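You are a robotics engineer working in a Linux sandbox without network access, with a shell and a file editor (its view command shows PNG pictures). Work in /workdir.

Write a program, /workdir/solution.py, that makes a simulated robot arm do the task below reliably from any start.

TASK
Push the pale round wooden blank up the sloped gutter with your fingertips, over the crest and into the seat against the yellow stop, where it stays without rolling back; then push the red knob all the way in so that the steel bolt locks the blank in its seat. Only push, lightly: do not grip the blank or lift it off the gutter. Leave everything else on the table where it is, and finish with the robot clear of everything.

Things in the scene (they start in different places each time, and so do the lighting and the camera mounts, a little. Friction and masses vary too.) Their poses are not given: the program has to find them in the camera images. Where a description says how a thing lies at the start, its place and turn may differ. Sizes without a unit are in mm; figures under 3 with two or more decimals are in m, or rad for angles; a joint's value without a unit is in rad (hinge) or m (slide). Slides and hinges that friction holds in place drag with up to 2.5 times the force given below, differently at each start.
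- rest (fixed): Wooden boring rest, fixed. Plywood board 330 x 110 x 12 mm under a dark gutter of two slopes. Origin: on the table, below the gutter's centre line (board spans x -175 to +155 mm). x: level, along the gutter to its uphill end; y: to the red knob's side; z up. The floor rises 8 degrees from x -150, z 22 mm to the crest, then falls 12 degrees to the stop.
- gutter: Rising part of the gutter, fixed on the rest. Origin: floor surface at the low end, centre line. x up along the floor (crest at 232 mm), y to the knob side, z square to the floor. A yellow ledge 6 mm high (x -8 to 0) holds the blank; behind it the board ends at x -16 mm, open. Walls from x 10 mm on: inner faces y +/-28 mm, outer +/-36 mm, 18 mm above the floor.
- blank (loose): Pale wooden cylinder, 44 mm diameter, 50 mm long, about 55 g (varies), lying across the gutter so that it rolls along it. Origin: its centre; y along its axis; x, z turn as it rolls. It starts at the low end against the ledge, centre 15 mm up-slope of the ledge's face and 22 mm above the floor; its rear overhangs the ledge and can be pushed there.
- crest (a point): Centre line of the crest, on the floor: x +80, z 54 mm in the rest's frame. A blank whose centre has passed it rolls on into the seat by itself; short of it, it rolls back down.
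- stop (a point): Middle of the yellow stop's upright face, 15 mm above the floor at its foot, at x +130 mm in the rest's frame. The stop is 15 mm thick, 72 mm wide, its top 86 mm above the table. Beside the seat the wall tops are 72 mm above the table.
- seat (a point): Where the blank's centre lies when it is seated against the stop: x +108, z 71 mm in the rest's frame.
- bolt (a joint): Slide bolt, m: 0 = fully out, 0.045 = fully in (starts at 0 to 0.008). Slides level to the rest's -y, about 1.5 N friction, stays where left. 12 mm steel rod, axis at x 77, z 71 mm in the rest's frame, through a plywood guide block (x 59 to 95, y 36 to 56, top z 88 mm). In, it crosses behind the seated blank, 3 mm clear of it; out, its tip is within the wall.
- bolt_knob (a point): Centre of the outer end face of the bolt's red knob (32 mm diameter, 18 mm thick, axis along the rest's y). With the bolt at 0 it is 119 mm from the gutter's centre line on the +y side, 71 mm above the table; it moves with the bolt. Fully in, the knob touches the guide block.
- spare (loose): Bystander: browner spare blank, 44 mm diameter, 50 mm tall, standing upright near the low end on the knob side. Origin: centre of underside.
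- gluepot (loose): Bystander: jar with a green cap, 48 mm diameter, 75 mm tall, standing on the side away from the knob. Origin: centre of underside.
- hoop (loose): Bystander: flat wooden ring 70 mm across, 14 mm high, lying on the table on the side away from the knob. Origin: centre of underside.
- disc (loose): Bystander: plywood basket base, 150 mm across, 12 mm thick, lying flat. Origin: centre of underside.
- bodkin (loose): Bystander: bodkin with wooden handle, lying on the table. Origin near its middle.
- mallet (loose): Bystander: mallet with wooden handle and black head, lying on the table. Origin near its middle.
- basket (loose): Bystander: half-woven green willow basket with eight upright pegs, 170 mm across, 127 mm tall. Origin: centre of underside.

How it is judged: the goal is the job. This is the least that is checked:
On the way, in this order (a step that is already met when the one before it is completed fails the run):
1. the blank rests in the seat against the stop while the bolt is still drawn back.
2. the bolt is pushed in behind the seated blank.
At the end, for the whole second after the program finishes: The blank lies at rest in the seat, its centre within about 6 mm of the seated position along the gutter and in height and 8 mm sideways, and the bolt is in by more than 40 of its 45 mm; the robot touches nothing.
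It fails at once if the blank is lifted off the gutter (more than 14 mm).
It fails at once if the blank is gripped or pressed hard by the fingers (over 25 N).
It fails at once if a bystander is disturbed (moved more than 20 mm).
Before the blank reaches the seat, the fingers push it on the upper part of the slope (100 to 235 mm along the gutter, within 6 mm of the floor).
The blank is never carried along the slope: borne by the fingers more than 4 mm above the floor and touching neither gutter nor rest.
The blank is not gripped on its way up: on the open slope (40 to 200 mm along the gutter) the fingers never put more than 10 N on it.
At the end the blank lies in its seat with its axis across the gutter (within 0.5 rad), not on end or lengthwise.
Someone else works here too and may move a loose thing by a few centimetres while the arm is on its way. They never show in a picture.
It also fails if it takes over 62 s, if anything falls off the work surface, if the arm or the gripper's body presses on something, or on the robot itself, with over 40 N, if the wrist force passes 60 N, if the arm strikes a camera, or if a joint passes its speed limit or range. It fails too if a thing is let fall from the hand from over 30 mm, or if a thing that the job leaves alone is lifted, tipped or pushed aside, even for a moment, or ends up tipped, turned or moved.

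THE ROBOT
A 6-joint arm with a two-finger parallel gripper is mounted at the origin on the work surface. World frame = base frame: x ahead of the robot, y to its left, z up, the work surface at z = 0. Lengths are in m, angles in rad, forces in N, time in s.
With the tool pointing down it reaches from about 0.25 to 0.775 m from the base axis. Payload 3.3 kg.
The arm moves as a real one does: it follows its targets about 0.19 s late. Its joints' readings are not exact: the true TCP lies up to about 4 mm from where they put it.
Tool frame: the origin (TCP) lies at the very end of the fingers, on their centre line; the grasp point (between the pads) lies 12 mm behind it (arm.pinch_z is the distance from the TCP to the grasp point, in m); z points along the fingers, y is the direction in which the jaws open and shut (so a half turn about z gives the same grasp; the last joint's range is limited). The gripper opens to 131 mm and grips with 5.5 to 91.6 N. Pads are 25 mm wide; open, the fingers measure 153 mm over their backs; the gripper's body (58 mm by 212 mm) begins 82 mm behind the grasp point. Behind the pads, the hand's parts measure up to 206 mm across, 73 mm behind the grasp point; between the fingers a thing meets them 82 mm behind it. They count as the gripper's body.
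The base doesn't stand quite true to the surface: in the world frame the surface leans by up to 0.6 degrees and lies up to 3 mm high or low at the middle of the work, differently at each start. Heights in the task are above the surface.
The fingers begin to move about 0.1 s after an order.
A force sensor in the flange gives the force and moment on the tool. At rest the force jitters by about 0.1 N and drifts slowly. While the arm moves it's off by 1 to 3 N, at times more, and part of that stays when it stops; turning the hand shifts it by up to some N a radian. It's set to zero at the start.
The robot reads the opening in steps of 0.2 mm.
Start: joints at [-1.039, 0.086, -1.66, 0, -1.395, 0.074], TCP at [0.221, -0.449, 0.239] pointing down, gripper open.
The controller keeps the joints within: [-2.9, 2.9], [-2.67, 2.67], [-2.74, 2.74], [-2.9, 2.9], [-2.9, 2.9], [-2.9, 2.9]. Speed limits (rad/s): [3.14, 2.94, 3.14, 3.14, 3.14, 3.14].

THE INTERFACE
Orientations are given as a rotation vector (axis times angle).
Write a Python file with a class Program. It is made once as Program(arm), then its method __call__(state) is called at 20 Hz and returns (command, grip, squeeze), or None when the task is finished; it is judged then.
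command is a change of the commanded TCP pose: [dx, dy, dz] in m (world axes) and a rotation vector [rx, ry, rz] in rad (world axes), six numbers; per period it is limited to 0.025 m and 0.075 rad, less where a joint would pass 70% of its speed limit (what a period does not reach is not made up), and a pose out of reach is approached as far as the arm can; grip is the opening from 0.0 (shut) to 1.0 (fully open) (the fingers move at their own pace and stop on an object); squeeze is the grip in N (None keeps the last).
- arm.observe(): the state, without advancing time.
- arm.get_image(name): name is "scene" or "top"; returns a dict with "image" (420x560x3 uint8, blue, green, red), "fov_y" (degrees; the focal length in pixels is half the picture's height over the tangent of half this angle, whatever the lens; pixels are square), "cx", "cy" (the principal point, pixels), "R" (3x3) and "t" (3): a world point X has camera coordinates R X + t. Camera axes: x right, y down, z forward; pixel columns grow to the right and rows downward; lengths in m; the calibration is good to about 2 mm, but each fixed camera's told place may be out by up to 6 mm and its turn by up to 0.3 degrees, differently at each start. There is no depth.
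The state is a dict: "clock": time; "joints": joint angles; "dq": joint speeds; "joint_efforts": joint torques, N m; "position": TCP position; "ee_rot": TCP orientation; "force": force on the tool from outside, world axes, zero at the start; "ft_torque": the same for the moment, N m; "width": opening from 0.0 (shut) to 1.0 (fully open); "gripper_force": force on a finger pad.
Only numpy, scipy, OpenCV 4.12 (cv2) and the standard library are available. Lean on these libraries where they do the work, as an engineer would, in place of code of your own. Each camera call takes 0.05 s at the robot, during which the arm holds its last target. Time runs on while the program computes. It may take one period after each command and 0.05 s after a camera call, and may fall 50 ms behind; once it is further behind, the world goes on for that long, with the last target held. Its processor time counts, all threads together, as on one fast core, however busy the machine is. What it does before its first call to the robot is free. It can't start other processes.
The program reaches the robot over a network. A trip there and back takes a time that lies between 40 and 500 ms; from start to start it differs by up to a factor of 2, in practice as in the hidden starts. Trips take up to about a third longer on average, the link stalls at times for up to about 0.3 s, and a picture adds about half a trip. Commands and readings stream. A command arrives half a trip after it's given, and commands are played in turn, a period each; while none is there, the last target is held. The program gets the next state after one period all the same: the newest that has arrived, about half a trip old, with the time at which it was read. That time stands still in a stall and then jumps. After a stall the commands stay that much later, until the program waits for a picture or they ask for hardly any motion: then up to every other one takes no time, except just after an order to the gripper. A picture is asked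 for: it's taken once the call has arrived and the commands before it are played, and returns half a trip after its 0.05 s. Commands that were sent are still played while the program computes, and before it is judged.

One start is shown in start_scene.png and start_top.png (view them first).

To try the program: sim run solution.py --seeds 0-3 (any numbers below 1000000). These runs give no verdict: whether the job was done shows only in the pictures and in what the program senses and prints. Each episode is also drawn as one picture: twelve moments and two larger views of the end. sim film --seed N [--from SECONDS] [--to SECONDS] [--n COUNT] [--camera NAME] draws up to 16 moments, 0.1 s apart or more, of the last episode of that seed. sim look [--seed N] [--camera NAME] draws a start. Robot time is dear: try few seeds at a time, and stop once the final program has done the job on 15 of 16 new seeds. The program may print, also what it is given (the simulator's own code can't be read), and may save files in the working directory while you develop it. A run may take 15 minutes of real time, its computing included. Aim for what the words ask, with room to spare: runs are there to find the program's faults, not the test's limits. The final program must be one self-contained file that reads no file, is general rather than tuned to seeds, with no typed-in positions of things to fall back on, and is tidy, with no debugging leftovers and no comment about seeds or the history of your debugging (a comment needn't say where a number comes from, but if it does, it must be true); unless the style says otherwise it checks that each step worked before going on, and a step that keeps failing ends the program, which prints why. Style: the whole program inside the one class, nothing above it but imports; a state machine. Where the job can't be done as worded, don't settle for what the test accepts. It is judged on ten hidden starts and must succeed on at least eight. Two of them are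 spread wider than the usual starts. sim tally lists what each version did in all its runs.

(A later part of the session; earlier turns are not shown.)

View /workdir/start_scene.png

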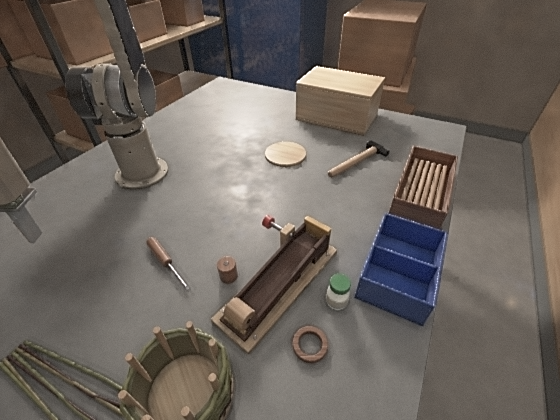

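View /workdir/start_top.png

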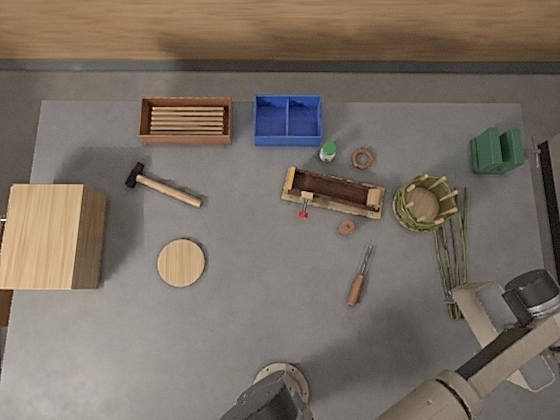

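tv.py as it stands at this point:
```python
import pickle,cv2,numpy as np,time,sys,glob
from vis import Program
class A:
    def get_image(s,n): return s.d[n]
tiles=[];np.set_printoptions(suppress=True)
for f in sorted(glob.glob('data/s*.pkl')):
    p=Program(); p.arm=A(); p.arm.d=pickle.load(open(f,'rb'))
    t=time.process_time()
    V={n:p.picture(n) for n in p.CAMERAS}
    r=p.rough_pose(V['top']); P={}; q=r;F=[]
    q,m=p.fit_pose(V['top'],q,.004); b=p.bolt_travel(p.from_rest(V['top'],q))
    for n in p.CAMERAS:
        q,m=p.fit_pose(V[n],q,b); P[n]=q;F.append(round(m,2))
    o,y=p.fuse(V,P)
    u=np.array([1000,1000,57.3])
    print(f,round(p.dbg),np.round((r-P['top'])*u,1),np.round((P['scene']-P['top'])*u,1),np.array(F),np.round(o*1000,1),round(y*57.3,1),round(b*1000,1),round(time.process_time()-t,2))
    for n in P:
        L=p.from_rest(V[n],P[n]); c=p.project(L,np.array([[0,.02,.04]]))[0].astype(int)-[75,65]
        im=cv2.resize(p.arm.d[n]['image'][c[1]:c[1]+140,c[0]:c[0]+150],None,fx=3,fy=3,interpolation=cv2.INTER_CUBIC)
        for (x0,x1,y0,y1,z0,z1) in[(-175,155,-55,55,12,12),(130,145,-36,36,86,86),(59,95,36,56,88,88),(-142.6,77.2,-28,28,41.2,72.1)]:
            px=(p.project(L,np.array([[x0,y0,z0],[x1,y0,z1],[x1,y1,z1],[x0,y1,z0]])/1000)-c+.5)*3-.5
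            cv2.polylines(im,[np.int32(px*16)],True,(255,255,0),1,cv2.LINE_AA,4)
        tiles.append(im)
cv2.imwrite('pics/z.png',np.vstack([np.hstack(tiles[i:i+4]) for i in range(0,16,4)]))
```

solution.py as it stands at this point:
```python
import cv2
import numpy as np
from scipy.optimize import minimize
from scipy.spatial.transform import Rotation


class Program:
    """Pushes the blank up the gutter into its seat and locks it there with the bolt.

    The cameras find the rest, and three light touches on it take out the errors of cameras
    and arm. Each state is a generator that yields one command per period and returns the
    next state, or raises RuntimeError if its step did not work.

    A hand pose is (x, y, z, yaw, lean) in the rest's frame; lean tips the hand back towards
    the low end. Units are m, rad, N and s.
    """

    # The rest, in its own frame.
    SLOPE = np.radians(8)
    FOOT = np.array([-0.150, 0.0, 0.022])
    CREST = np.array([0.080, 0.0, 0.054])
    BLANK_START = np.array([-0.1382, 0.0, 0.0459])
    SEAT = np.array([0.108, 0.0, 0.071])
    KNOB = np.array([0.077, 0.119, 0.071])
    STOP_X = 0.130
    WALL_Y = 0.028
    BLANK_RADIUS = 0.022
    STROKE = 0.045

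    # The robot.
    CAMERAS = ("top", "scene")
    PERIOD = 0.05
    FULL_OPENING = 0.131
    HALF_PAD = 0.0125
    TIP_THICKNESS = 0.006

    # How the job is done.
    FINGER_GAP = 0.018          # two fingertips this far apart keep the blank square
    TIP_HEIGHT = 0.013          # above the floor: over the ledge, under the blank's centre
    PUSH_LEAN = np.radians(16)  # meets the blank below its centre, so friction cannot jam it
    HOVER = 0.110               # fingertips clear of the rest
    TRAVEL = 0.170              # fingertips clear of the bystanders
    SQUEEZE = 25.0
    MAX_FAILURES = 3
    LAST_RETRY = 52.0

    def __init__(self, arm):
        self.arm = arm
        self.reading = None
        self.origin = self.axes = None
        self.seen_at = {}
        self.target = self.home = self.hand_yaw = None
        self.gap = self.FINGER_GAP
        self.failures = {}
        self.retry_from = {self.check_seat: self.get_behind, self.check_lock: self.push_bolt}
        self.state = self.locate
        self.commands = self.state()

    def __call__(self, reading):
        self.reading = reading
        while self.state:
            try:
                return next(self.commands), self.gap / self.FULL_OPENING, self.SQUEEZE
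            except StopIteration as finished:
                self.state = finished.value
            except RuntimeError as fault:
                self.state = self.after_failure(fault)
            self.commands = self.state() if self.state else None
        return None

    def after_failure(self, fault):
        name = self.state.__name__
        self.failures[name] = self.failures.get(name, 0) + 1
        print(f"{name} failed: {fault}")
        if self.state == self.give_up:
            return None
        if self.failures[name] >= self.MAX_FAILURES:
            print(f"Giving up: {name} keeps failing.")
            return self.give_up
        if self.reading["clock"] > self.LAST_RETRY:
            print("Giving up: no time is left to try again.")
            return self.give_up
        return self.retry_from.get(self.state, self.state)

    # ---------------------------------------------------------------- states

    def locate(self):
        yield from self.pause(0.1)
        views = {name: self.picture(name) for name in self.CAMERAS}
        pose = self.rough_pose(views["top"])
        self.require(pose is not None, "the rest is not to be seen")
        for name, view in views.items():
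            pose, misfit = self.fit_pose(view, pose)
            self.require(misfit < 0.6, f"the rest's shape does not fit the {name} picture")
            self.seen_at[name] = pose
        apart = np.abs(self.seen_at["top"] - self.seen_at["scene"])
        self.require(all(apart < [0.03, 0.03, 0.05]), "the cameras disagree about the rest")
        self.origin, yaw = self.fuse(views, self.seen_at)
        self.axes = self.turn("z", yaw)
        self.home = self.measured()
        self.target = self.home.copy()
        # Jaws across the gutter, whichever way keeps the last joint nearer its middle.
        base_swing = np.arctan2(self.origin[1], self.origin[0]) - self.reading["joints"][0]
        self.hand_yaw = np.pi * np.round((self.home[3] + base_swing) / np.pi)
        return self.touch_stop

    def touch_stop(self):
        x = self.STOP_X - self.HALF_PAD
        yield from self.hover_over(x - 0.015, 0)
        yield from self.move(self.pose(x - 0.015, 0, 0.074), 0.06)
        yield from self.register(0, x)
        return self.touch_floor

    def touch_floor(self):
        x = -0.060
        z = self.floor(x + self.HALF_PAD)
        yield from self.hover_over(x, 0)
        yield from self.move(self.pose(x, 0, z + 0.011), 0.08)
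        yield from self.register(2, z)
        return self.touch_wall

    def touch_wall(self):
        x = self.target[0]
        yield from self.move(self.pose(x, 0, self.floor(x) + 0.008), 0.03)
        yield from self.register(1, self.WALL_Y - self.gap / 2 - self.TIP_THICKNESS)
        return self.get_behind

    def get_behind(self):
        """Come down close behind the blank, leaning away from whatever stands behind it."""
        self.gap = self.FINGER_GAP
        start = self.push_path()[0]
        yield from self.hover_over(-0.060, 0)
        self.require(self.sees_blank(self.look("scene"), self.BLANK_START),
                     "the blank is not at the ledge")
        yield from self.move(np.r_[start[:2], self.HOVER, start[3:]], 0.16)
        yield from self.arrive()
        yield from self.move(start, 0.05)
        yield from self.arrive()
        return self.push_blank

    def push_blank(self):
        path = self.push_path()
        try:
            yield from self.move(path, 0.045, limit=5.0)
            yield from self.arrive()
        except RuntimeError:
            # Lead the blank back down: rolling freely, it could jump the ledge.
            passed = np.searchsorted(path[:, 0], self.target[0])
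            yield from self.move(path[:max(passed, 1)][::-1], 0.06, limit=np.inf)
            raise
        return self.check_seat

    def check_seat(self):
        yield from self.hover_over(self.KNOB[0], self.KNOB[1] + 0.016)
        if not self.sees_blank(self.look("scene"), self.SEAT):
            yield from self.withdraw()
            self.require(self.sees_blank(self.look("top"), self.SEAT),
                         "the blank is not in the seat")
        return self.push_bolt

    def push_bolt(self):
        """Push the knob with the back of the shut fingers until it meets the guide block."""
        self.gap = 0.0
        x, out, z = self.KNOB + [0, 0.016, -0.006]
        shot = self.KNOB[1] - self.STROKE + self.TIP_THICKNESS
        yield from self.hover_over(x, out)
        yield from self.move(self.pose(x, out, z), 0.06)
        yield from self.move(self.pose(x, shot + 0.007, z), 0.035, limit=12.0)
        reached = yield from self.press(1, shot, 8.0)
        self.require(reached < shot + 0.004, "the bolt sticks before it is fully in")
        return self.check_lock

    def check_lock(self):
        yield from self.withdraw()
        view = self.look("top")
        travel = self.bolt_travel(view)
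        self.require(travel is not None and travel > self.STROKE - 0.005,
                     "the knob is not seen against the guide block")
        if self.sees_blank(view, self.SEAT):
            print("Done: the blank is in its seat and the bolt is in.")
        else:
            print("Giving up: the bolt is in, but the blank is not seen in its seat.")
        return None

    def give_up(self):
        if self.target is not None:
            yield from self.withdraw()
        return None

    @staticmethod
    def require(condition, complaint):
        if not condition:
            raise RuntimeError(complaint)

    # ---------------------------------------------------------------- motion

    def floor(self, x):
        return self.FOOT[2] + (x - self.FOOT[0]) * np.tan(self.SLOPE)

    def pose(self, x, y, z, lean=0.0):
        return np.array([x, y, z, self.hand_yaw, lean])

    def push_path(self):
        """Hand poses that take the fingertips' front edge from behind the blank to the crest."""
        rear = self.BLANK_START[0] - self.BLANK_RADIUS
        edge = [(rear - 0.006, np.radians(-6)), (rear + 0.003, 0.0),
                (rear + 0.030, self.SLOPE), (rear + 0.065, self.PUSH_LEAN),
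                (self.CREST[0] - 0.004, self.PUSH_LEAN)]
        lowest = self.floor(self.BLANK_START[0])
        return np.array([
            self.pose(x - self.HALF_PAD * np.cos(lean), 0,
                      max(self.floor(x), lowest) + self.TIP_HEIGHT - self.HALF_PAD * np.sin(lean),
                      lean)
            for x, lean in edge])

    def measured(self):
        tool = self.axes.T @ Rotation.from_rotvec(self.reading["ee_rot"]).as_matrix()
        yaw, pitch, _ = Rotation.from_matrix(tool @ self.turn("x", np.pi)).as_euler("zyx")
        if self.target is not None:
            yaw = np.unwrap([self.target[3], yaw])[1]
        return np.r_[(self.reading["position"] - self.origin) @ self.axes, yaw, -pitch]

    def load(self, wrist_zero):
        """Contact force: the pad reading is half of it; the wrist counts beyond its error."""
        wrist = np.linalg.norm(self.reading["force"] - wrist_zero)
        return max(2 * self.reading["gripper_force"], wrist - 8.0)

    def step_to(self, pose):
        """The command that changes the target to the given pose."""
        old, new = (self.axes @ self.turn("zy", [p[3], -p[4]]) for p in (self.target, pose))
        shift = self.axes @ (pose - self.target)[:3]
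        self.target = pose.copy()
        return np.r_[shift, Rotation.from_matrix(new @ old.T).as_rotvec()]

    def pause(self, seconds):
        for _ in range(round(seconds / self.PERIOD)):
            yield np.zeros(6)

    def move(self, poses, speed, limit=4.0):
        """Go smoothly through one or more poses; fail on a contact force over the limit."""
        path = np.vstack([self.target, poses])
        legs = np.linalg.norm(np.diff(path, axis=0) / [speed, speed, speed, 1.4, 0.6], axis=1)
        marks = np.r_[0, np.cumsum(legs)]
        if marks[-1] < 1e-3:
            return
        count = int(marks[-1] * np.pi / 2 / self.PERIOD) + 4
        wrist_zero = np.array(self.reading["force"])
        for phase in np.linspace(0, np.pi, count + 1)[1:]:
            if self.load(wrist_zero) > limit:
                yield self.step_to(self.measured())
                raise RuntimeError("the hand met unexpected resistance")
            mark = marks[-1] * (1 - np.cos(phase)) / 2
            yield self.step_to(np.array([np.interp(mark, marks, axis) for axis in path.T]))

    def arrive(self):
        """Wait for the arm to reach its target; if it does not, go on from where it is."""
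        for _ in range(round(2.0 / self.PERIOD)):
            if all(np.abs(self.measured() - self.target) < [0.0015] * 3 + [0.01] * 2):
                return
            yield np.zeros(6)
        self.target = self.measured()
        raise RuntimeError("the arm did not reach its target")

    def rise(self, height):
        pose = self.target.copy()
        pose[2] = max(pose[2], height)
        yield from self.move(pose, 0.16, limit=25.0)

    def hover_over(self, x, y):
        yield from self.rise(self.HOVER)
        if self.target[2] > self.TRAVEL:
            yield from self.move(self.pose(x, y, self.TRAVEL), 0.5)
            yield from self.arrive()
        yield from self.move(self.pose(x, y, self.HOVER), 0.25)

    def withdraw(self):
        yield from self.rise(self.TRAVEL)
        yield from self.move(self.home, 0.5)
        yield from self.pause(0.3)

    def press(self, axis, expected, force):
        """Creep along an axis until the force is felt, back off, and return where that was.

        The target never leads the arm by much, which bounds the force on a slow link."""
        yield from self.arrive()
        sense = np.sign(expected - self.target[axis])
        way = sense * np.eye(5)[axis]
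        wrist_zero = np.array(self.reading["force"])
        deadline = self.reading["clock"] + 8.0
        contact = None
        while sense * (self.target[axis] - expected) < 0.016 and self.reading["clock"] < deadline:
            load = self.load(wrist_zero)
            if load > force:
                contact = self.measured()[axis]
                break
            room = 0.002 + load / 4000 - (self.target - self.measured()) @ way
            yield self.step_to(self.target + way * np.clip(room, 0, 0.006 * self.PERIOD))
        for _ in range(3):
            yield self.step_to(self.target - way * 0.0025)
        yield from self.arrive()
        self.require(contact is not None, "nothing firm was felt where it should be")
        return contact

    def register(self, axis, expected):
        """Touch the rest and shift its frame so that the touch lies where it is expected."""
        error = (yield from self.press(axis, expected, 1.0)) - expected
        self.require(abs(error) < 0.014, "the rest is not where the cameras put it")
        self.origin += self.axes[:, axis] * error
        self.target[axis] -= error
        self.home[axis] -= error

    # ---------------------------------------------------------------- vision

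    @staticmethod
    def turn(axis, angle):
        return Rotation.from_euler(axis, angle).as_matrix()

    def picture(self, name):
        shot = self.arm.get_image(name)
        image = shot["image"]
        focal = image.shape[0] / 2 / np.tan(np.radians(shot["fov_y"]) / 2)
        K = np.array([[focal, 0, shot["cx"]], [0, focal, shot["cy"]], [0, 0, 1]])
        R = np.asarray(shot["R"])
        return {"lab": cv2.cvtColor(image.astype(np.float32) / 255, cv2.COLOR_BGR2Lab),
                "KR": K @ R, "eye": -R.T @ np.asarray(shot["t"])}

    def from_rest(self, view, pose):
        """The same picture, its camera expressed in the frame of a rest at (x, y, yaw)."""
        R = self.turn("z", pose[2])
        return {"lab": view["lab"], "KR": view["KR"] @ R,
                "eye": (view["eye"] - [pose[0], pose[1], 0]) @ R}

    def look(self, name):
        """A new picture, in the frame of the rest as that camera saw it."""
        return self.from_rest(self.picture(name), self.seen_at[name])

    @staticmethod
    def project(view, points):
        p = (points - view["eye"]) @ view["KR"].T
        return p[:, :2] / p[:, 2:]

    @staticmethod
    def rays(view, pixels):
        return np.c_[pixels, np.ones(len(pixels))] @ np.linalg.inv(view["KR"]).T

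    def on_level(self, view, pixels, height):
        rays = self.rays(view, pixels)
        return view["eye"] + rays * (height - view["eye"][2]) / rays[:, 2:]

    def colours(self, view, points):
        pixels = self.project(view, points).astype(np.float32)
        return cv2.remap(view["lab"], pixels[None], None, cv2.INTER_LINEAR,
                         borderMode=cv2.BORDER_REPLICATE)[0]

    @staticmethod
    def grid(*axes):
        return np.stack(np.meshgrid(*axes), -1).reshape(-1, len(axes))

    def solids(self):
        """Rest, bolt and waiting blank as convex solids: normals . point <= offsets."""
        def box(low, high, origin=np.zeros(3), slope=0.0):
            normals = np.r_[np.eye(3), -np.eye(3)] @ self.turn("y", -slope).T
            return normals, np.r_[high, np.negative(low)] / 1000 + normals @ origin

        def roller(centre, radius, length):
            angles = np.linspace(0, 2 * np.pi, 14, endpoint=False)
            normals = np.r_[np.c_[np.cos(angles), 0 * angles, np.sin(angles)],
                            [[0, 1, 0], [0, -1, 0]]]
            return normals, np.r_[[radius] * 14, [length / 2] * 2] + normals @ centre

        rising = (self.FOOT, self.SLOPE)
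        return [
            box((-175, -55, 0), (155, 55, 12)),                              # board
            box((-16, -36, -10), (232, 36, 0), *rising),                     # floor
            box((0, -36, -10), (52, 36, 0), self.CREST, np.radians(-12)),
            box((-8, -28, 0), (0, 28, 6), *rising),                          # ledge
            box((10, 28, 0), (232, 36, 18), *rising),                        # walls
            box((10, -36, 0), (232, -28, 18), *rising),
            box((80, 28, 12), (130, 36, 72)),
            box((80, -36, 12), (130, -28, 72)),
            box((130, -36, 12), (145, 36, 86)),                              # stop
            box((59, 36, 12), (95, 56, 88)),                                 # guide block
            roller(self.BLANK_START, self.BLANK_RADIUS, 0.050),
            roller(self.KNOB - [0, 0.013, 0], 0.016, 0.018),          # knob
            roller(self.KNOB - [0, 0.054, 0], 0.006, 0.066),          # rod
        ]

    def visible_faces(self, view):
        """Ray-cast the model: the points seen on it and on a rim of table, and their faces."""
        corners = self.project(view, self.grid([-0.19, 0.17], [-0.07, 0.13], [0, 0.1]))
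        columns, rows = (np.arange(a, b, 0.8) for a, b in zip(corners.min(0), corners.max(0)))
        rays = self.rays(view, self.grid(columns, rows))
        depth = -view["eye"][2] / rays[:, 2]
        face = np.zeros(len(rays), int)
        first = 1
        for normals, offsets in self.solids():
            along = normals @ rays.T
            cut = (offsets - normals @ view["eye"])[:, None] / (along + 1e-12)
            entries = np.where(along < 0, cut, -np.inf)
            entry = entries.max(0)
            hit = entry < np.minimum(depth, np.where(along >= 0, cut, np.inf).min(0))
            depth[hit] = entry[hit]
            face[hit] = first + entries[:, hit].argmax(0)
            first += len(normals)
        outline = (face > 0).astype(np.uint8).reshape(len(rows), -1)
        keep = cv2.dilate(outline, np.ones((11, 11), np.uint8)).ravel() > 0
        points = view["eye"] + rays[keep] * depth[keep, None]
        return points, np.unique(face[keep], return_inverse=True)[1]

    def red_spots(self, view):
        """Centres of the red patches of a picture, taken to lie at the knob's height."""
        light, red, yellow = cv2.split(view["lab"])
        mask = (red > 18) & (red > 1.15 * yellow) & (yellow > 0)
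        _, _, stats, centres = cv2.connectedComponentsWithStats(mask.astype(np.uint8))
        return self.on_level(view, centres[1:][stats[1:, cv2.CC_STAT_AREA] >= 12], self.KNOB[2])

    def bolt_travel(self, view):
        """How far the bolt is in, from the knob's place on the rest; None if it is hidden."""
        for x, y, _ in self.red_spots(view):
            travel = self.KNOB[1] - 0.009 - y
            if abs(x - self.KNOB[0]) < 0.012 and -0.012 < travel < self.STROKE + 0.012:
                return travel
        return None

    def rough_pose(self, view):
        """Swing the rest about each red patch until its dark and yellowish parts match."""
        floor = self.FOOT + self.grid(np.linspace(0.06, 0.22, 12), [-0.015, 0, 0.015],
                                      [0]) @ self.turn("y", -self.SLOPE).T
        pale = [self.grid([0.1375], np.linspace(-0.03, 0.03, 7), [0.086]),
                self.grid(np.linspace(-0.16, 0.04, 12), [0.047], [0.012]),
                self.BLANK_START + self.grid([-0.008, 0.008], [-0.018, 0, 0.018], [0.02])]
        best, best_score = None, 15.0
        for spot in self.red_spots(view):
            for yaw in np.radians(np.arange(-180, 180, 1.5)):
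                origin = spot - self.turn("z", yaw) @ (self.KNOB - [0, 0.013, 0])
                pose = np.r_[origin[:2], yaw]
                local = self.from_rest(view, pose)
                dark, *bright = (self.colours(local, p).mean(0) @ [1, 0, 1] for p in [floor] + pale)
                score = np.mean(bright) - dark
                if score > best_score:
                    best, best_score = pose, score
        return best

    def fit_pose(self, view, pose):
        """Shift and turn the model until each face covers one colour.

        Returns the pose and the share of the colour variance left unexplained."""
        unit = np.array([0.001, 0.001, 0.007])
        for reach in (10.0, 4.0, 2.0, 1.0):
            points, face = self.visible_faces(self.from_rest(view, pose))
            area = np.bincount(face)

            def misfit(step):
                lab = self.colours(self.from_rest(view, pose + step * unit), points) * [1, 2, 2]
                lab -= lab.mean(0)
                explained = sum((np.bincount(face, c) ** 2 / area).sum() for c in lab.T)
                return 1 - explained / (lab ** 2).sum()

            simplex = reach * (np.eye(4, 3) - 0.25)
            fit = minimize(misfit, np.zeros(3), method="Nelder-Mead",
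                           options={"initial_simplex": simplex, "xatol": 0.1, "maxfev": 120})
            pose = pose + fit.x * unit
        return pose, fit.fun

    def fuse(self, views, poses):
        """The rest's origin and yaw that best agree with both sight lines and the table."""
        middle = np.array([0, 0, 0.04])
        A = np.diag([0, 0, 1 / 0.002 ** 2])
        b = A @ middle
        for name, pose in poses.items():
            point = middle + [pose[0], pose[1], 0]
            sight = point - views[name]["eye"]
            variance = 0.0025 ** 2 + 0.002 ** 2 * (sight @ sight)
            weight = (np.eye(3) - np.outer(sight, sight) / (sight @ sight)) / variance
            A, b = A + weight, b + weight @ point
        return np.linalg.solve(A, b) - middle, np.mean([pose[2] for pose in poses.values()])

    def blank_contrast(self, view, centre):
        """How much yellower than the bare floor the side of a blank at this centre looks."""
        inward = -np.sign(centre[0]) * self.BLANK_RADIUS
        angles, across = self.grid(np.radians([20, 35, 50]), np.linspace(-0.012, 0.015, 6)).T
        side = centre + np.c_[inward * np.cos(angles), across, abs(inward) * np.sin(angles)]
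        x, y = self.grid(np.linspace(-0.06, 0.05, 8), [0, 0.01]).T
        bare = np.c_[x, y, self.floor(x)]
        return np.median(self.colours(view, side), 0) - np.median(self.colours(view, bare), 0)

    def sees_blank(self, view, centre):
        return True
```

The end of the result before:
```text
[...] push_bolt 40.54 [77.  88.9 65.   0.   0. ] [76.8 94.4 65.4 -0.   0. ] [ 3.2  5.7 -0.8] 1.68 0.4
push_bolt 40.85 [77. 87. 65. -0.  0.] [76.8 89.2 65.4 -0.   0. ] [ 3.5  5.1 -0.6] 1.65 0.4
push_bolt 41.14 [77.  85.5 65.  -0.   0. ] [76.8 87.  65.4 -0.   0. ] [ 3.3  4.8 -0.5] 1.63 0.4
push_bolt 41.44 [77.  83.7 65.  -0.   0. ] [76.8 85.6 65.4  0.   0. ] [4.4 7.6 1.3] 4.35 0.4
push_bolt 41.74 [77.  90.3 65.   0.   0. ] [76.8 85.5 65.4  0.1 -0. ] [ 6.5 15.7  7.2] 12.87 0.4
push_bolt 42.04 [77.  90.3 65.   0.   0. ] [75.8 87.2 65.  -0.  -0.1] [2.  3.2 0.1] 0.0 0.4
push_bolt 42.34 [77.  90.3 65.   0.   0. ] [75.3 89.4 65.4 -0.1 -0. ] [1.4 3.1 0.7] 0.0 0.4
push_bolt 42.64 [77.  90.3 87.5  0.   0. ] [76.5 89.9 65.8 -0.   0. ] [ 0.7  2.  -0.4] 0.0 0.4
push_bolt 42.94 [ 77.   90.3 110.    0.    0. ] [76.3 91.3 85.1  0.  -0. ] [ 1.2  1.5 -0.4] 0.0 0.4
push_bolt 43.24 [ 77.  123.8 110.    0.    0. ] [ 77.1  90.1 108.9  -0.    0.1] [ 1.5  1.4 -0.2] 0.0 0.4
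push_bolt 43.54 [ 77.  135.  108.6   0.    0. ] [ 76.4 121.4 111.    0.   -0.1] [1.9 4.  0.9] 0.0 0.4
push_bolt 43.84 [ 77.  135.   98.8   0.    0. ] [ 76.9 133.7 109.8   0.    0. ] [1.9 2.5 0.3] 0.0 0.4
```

```bash
cd /workdir; cat > bc.py <<'E'
import pickle,glob,numpy as np
from solution import Program
np.set_printoptions(suppress=True,precision=1)
class A:
    def get_image(s,n): return s.d[n]
p=Program(A())
for f in sorted(glob.glob('data/r_*.pkl')):
    sh,seen,tr=pickle.load(open(f,'rb'))
    for st,n,v in sh[2:]:
        L=p.from_rest(v,seen[n]); print(f,st,n,p.blank_contrast(L,p.BLANK_START),p.blank_contrast(L,p.SEAT))
for f in sorted(glob.glob('data/s*.pkl')):
    p.arm.d=pickle.load(open(f,'rb')); q=p.rough_pose(p.picture('top'))
    for n in p.CAMERAS:
        v=p.picture(n); q,m=p.fit_pose(v,q); L=p.from_rest(v,q); print(f,n,round(m,2),p.blank_contrast(L,p.BLANK_START),p.blank_contrast(L,p.SEAT))
E
python3 bc.py
for s in $(seq 20 49); do f=$(sim look --seed $s --camera top | cut -d' ' -f2); mv $f data/top_$s.png; done
python3 -c "
import cv2,numpy as np
T=[cv2.putText(cv2.imread(f'data/top_{s}.png')[90:320,150:480].copy(),str(s),(5,220),0,.7,(0,255,255),2) for s in range(20,50)]
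cv2.imwrite('pics/looks.png',np.vstack([np.hstack(T[i:i+5]) for i in range(0,30,5)]))"
```

View /workdir/pics/looks.png

```text
data/r_531_66.pkl get_behind scene [38.1  1.3  8.2] [-0.2 -4.6 -0.6]
data/r_531_66.pkl check_seat scene [ 0.5 -0.  -0. ] [28.1  1.  10.6]
data/r_571_-92.pkl get_behind scene [42.3  1.3  7.2] [-19.6  -2.6  -2.8]
data/r_571_-92.pkl check_seat scene [-9.8 -1.2 -1.6] [13.9 -0.3  7. ]
data/s0.pkl top 0.3 [36.4 -0.5 13.1] [-12.   -0.6   0. ]
data/s0.pkl scene 0.33 [38.4  1.   8. ] [-6.3 -2.9  6.1]
data/s1.pkl top 0.19 [39.  -0.9 11. ] [-9.4 -1.7 -2.1]
data/s1.pkl scene 0.28 [38.7  1.   6.6] [-19.9  -2.6  -3.2]
data/s2.pkl top 0.21 [46.4 -2.5  9.2] [-9.9 -2.4 -2.6]
data/s2.pkl scene 0.23 [43.8 -0.2  6.8] [-12.3  -2.4   2.6]
data/s3.pkl top 0.18 [42.9  0.3  7.5] [-13.6  -1.4  -2.2]
data/s3.pkl scene 0.34 [33.5  1.5  5.5] [-9.  -2.4  1.4]
data/s4.pkl top 0.29 [42.  -2.6  9. ] [ 1.2 -1.4 -1.8]
data/s4.pkl scene 0.26 [40.1 -0.3  6. ] [-20.4  -2.8  -2. ]
data/s5.pkl top 0.22 [37.6 -1.   9.4] [-11.9  -1.3  -1.2]
data/s5.pkl scene 0.34 [17.4  0.6  5.2] [-13.   -3.1  -2.2]
data/s6.pkl top 0.27 [34.4  1.7 10.8] [1.1 0.1 0.5]
data/s6.pkl scene 0.4 [10.9  2.4  6.4] [-11.4  -1.4   0.4]
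data/s7.pkl top 0.19 [37.7 -1.5  9.9] [-8.5 -1.5 -1.7]
data/s7.pkl scene 0.32 [22.1 -0.1  4.7] [-11.   -3.   -2.2]
```

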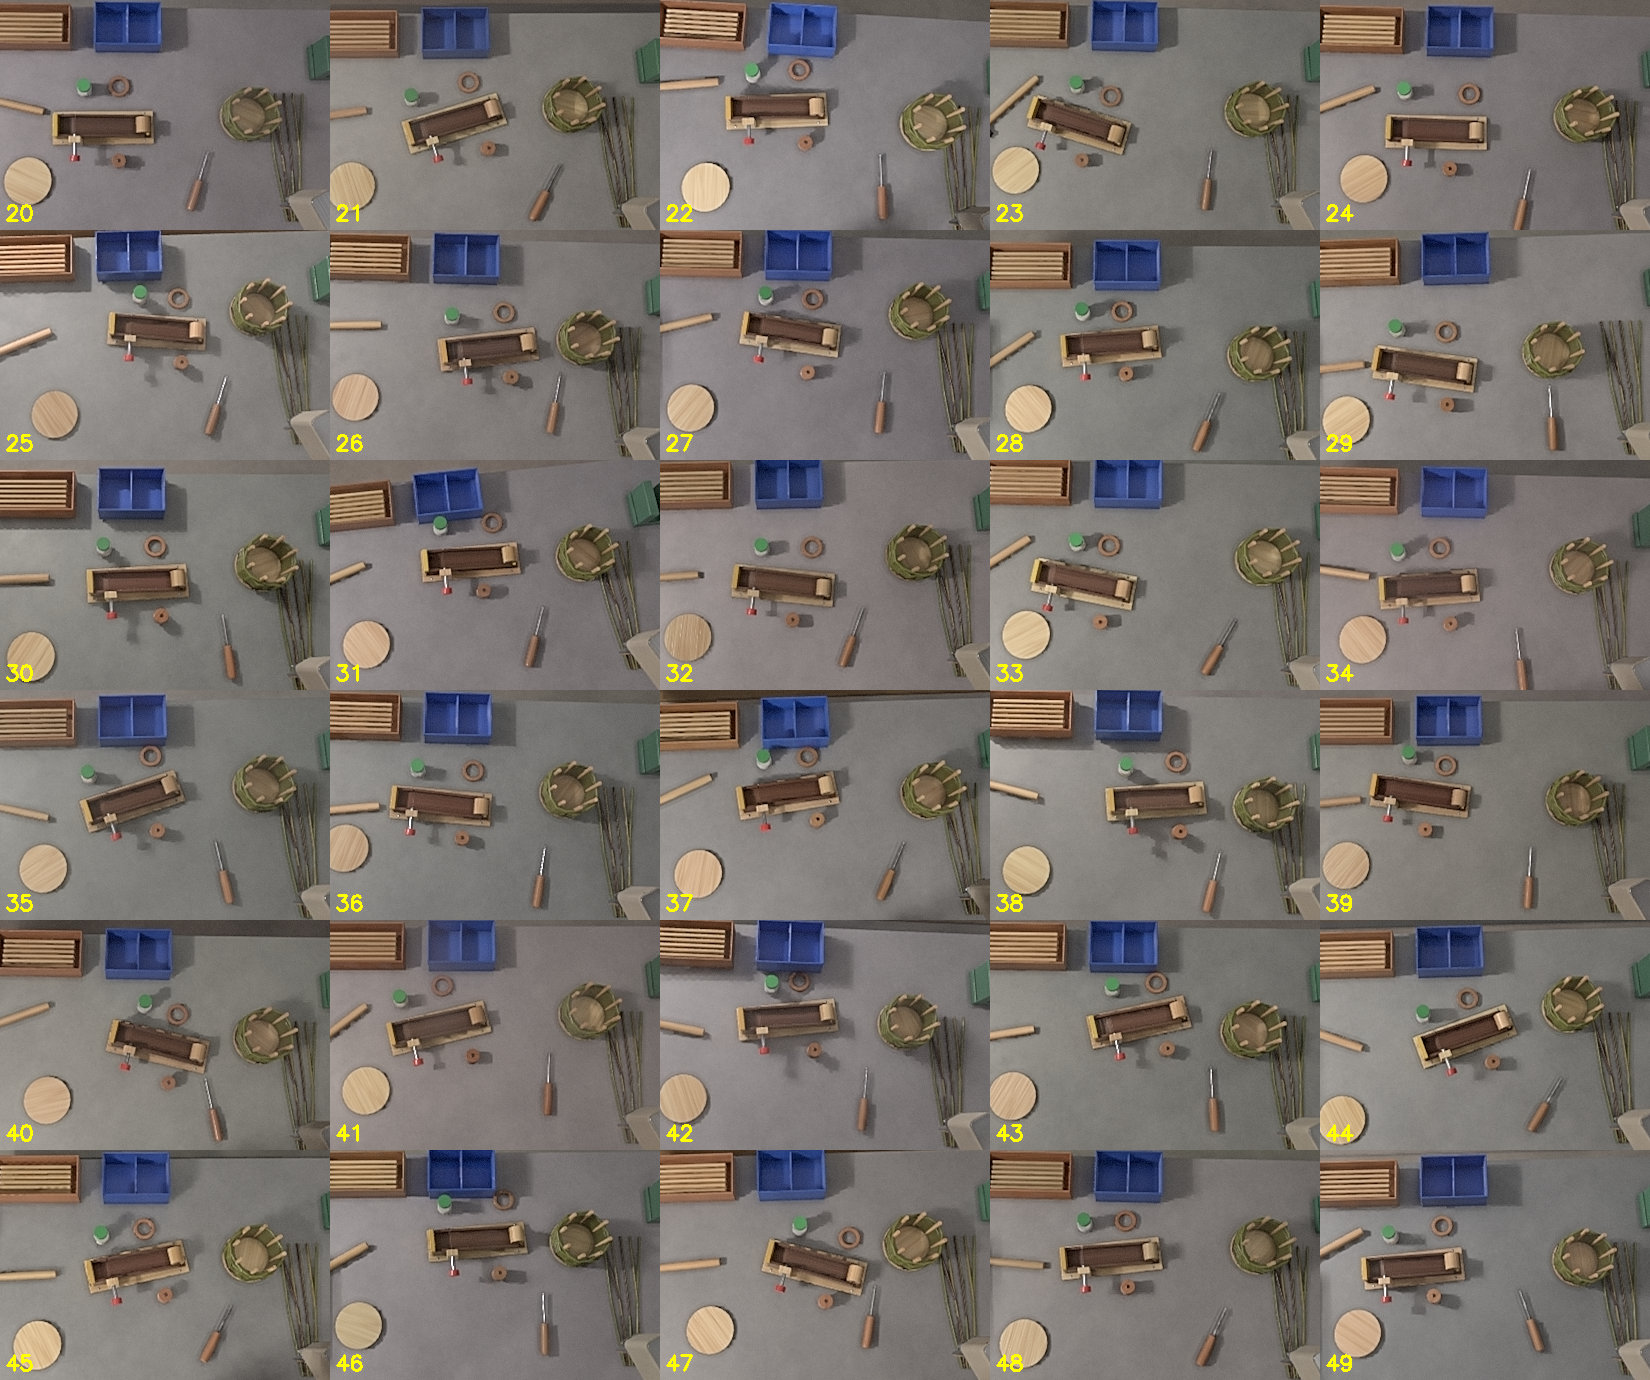

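```bash
cd /workdir; python3 - <<'E'
s=open('solution.py').read()
s=s[:s.index("    def blank_contrast")]+'''    def paleness(self, view, centre):
        """Lightness plus yellowness where a blank at this centre would face the open gutter."""
        angles, across = self.grid(np.radians([20, 35, 50]), np.linspace(-0.012, 0.015, 6)).T
        side = np.c_[-np.sign(centre[0]) * self.BLANK_RADIUS * np.cos(angles), across,
                     self.BLANK_RADIUS * np.sin(angles)]
        return np.median(self.colours(view, centre + side) @ [1, 0, 1])

    def sees_blank(self, view, centre):
        return self.paleness(view, centre) > self.empty_seat[view["name"]] + 15
'''
def r(a,b):
    global s
    assert s.count(a)==1,a
    s=s.replace(a,b)
r("TIP_THICKNESS = 0.006","TIP_THICKNESS = 0.0087")
r("FINGER_GAP = 0.018","FINGER_GAP = 0.014")
r("        self.seen_at = {}\n","        self.seen_at = {}\n        self.empty_seat = {}\n")
r("            self.seen_at[name] = pose\n","            self.seen_at[name] = pose\n            self.empty_seat[name] = self.paleness(self.from_rest(view, pose), self.SEAT)\n")
r('''"KR": K @ R, "eye"''','''"name": name, "KR": K @ R, "eye"''')
r('''{"lab": view["lab"], "KR": view["KR"] @ R,
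                "eye"''','''{**view, "KR": view["KR"] @ R, "eye"''')
r("path, 0.045, limit","path, 0.06, limit")
r("""                yield self.step_to(self.measured())
""","""                yield self.step_to(self.measured())
                yield from self.pause(0.5)
""")
open('solution.py','w').write(s)
s=open('devtail.py').read()
r("    def __call__","""    def sees_blank(s,v,c):
        s.line.append('<%s %.0f>'%(v['name'],s.paleness(v,c)-s.empty_seat[v['name']])); return super().sees_blank(v,c)
    def __call__""")
open('devtail.py','w').write(s)
E
rm data/r_*; cat solution.py devtail.py > dev.py; sim run dev.py --seeds 6,26,44,46,47
```

```text
seed 6: ran (44.54 s, 0.38 s of it while the program computed)
  peaks (forces smoothed over 0.04 s; joint_speed as a share of its limit): {'wrist_N': 12.49, 'joint_speed': 0.45}
  printed:
    Giving up: the bolt is in, but the blank is not seen in its seat.
    locate t0.1 f0.0; [ax0 -1.0] touch_stop t8.7 f6.5; [ax2 +2.4] touch_floor t14.8 f7.1; [ax1 +2.3] touch_wall t19.0 f5.5; <scene 34> get_behind t24.5 f0.0; push_blank t31.4 f0.3; <scene 19> check_seat t33.4 f0.0; [ax1 +0.4] push_bolt t39.4 f11.6; <top 12> check_lock t43.1 f0.0;
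    583_-10 yaw 85 j6 1.91 bolt 0.044473545382165566
seed 26: ran (42.72 s, 0.41 s of it while the program computed)
  peaks (forces smoothed over 0.04 s; joint_speed as a share of its limit): {'wrist_N': 14.2, 'joint_speed': 0.41}
  printed:
    Giving up: the bolt is in, but the blank is not seen in its seat.
    locate t0.1 f0.0; [ax0 -1.4] touch_stop t8.1 f5.3; [ax2 +0.1] touch_floor t14.6 f6.6; [ax1 -0.8] touch_wall t18.1 f5.5; <scene 64> get_behind t23.4 f0.0; push_blank t30.4 f0.2; <scene 31> check_seat t32.4 f0.0; [ax1 +1.7] push_bolt t38.0 f12.2; <top 6> check_lock t41.2 f0.0;
    554_-89 yaw 98 j6 1.55 bolt 0.04584715622038975
seed 44: ran (45.78 s, 0.38 s of it while the program computed)
  peaks (forces smoothed over 0.04 s; joint_speed as a share of its limit): {'wrist_N': 15.19, 'joint_speed': 0.37}
  printed:
    Giving up: the bolt is in, but the blank is not seen in its seat.
    locate t0.1 f0.0; [ax0 +3.1] touch_stop t9.5 f6.1; [ax2 +1.0] touch_floor t16.3 f8.3; [ax1 +4.7] touch_wall t20.9 f5.6; <scene 67> get_behind t26.5 f0.0; push_blank t33.3 f0.3; <scene 20> check_seat t35.3 f0.0; [ax1 +1.3] push_bolt t41.0 f12.2; <top 15> check_lock t44.3 f0.0;
    570_-51 yaw 109 j6 1.43 bolt 0.045713836195068205
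seed 46: ran (43.9 s, 0.42 s of it while the program computed)
  peaks (forces smoothed over 0.04 s; joint_speed as a share of its limit): {'wrist_N': 11.51, 'joint_speed': 0.4}
  printed:
    Done: the blank is in its seat and the bolt is in.
    locate t0.1 f0.0; [ax0 +2.0] touch_stop t8.9 f6.9; [ax2 +1.9] touch_floor t15.0 f5.8; [ax1 +3.8] touch_wall t19.0 f4.3; <scene 61> get_behind t24.4 f0.0; push_blank t31.3 f0.2; <scene 17> check_seat t33.2 f0.0; [ax1 +0.3] push_bolt t38.9 f10.7; <top 24> check_lock t42.4 f0.0;
    626_-57 yaw 95 j6 1.64 bolt 0.047996174061856564
seed 47: ran (46.47 s, 0.42 s of it while the program computed)
  peaks (forces smoothed over 0.04 s; joint_speed as a share of its limit): {'wrist_N': 12.85, 'joint_speed': 0.19}
  printed:
    Giving up: the bolt is in, but the blank is not seen in its seat.
    locate t0.1 f0.0; [ax0 -2.4] touch_stop t9.5 f6.8; [ax2 +0.1] touch_floor t16.1 f7.1; [ax1 +3.3] touch_wall t20.0 f4.1; <scene 64> get_behind t25.3 f0.0; push_blank t32.2 f0.3; <scene 27> check_seat t34.1 f0.0; [ax1 -0.1] push_bolt t40.1 f11.2; <top 15> check_lock t45.0 f0.0;
    552_-76 yaw 74 j6 1.88 bolt 0.04519054524892567
seed 6 drawn, picture: /workdir/pics/film_17_6.png
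seed 26 drawn, picture: /workdir/pics/film_17_26.png
seed 44 drawn, picture: /workdir/pics/film_17_44.png
seed 46 drawn, picture: /workdir/pics/film_17_46.png
seed 47 drawn, picture: /workdir/pics/film_17_47.png
5 run
```

```bash
cd /workdir; cat > ends.py <<'E'
import pickle,glob,numpy as np,cv2
from solution import Program
p=Program(None); cols=[]
for f in sorted(glob.glob('data/r_*.pkl'))[:8]:
    sh,seen,tr=pickle.load(open(f,'rb')); col=[]
    for st,n,v in (sh[0],sh[-1],sh[1],sh[3]):
        L=p.from_rest(v,seen[n]); c=p.project(L,np.array([[.1,.015,.07]]))[0].astype(int)-25
        im=np.uint8(np.clip(cv2.cvtColor(v['lab'],cv2.COLOR_Lab2BGR),0,1)*255)[c[1]:c[1]+50,c[0]:c[0]+50]
        im=cv2.resize(im,None,fx=7,fy=7,interpolation=cv2.INTER_CUBIC)
        a,y=p.grid(np.radians([20,50,90]),[-.025,0,.025]).T
        for q in (p.project(L,p.SEAT+np.c_[-.022*np.cos(a),y,.022*np.sin(a)])-c+.5)*7: cv2.circle(im,tuple(int(k) for k in q),2,(255,255,0),-1)
        col.append(im)
    cols.append(np.vstack(col))
cv2.imwrite('pics/ends.png',np.hstack(cols))
E
python3 ends.py
```

View /workdir/pics/ends.png

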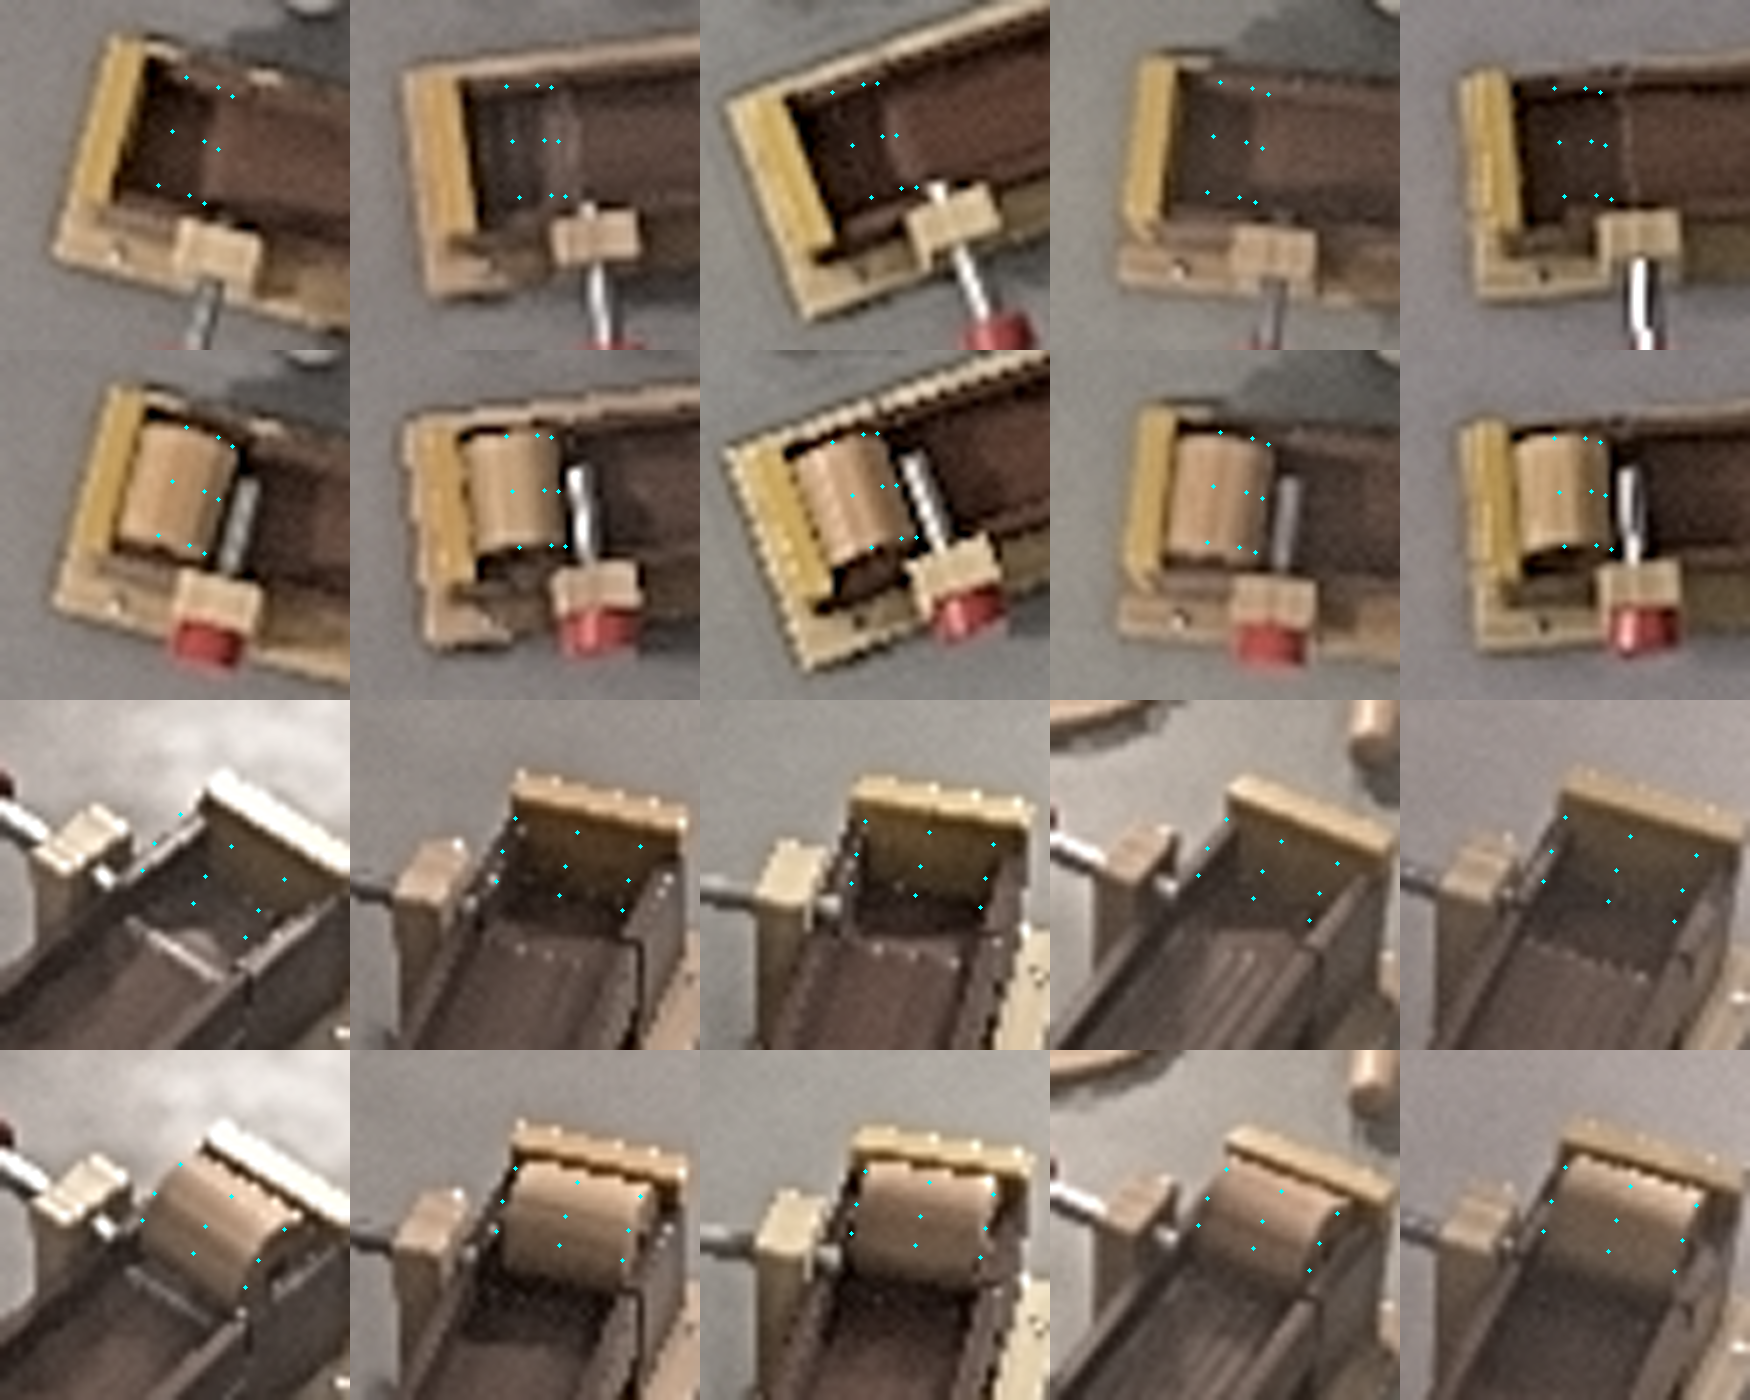

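```bash
cd /workdir; cat > bc.py <<'E'
import pickle,glob,numpy as np
from solution import Program
np.set_printoptions(suppress=True,precision=1)
p=Program(None)
def col(L,c):
    return np.median(p.colours(L,c+p.grid([-.005,0,.005],np.linspace(-.012,.012,5),[0,.005])),0)
for f in sorted(glob.glob('data/r_*.pkl')):
    sh,seen,tr=pickle.load(open(f,'rb')); e={}
    for st,n,v in sh:
        L=p.from_rest(v,seen[n]); e.setdefault(n,col(L,p.SEAT)); print(f,st.ljust(11),n.ljust(5),col(L,p.BLANK_START)-e[n],col(L,p.SEAT)-e[n],e[n],round(p.paleness(L,p.SEAT)))
E
python3 bc.py
```

```text
data/r_552_-76.pkl locate      top   [51.3  0.9 15.4] [0. 0. 0.] [19.1  6.5  9.7] 46
data/r_552_-76.pkl locate      scene [39.2  3.2 10.8] [0. 0. 0.] [25.8  3.1  6.7] 28
data/r_552_-76.pkl get_behind  scene [40.3  3.2 10.9] [-0.1 -0.3 -1. ] [25.8  3.1  6.7] 28
data/r_552_-76.pkl check_seat  scene [-0.5  1.6 -0.7] [32.2  3.8  8.9] [25.8  3.1  6.7] 55
data/r_552_-76.pkl check_lock  top   [11.  2.  4.] [42.9  3.2 17.2] [19.1  6.5  9.7] 60
data/r_554_-89.pkl locate      top   [39.8  3.9 18.5] [0. 0. 0.] [23.4  4.   5.1] 46
data/r_554_-89.pkl locate      scene [27.9  1.7  4.4] [0. 0. 0.] [20.2  4.9 12. ] 23
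data/r_554_-89.pkl get_behind  scene [29.1  2.   4.6] [11.8 -3.3 -5.4] [20.2  4.9 12. ] 39
data/r_554_-89.pkl check_seat  scene [14.1  0.7 -4.9] [27.7  2.1  4. ] [20.2  4.9 12. ] 54
data/r_554_-89.pkl check_lock  top   [5.  3.1 9.8] [44.   3.1 18.3] [23.4  4.   5.1] 52
data/r_570_-51.pkl locate      top   [54.  -0.  13.3] [0. 0. 0.] [15.7  7.   8.5] 41
data/r_570_-51.pkl locate      scene [29.4  2.7  2.1] [0. 0. 0.] [23.6  4.  14.2] 32
data/r_570_-51.pkl get_behind  scene [30.5  2.6  2.1] [ 9.6 -2.6 -7.2] [23.6  4.  14.2] 40
data/r_570_-51.pkl check_seat  scene [ 9.5  3.6 -5.4] [17.5  2.9  0.2] [23.6  4.  14.2] 52
data/r_570_-51.pkl check_lock  top   [11.4  2.3  9.6] [51.4  1.7 14.7] [15.7  7.   8.5] 55
data/r_583_-10.pkl locate      top   [39.3  4.  14.8] [0. 0. 0.] [25.4  4.6  7.9] 42
data/r_583_-10.pkl locate      scene [31.7  4.   6.3] [0. 0. 0.] [28.5  3.6  9.9] 33
data/r_583_-10.pkl get_behind  scene [32.7  4.2  6.7] [ 6.7 -2.  -3.6] [28.5  3.6  9.9] 42
data/r_583_-10.pkl check_seat  scene [ 1.   0.8 -3.6] [20.4  3.8  4.1] [28.5  3.6  9.9] 52
data/r_583_-10.pkl check_lock  top   [6.1 2.2 3.6] [36.   4.6 15.5] [25.4  4.6  7.9] 54
data/r_626_-57.pkl locate      top   [51.5 -0.8 15. ] [0. 0. 0.] [17.6  5.5  8.5] 29
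data/r_626_-57.pkl locate      scene [21.   2.1  6.5] [0. 0. 0.] [28.4  3.4  8.8] 33
data/r_626_-57.pkl get_behind  scene [21.8  2.2  6.5] [ 5.5 -1.6 -3. ] [28.4  3.4  8.8] 40
data/r_626_-57.pkl check_seat  scene [ 5.7  2.5 -1.3] [11.   2.3  4. ] [28.4  3.4  8.8] 50
data/r_626_-57.pkl check_lock  top   [9.1 1.7 6.1] [46.5  1.1 16.5] [17.6  5.5  8.5] 53
```

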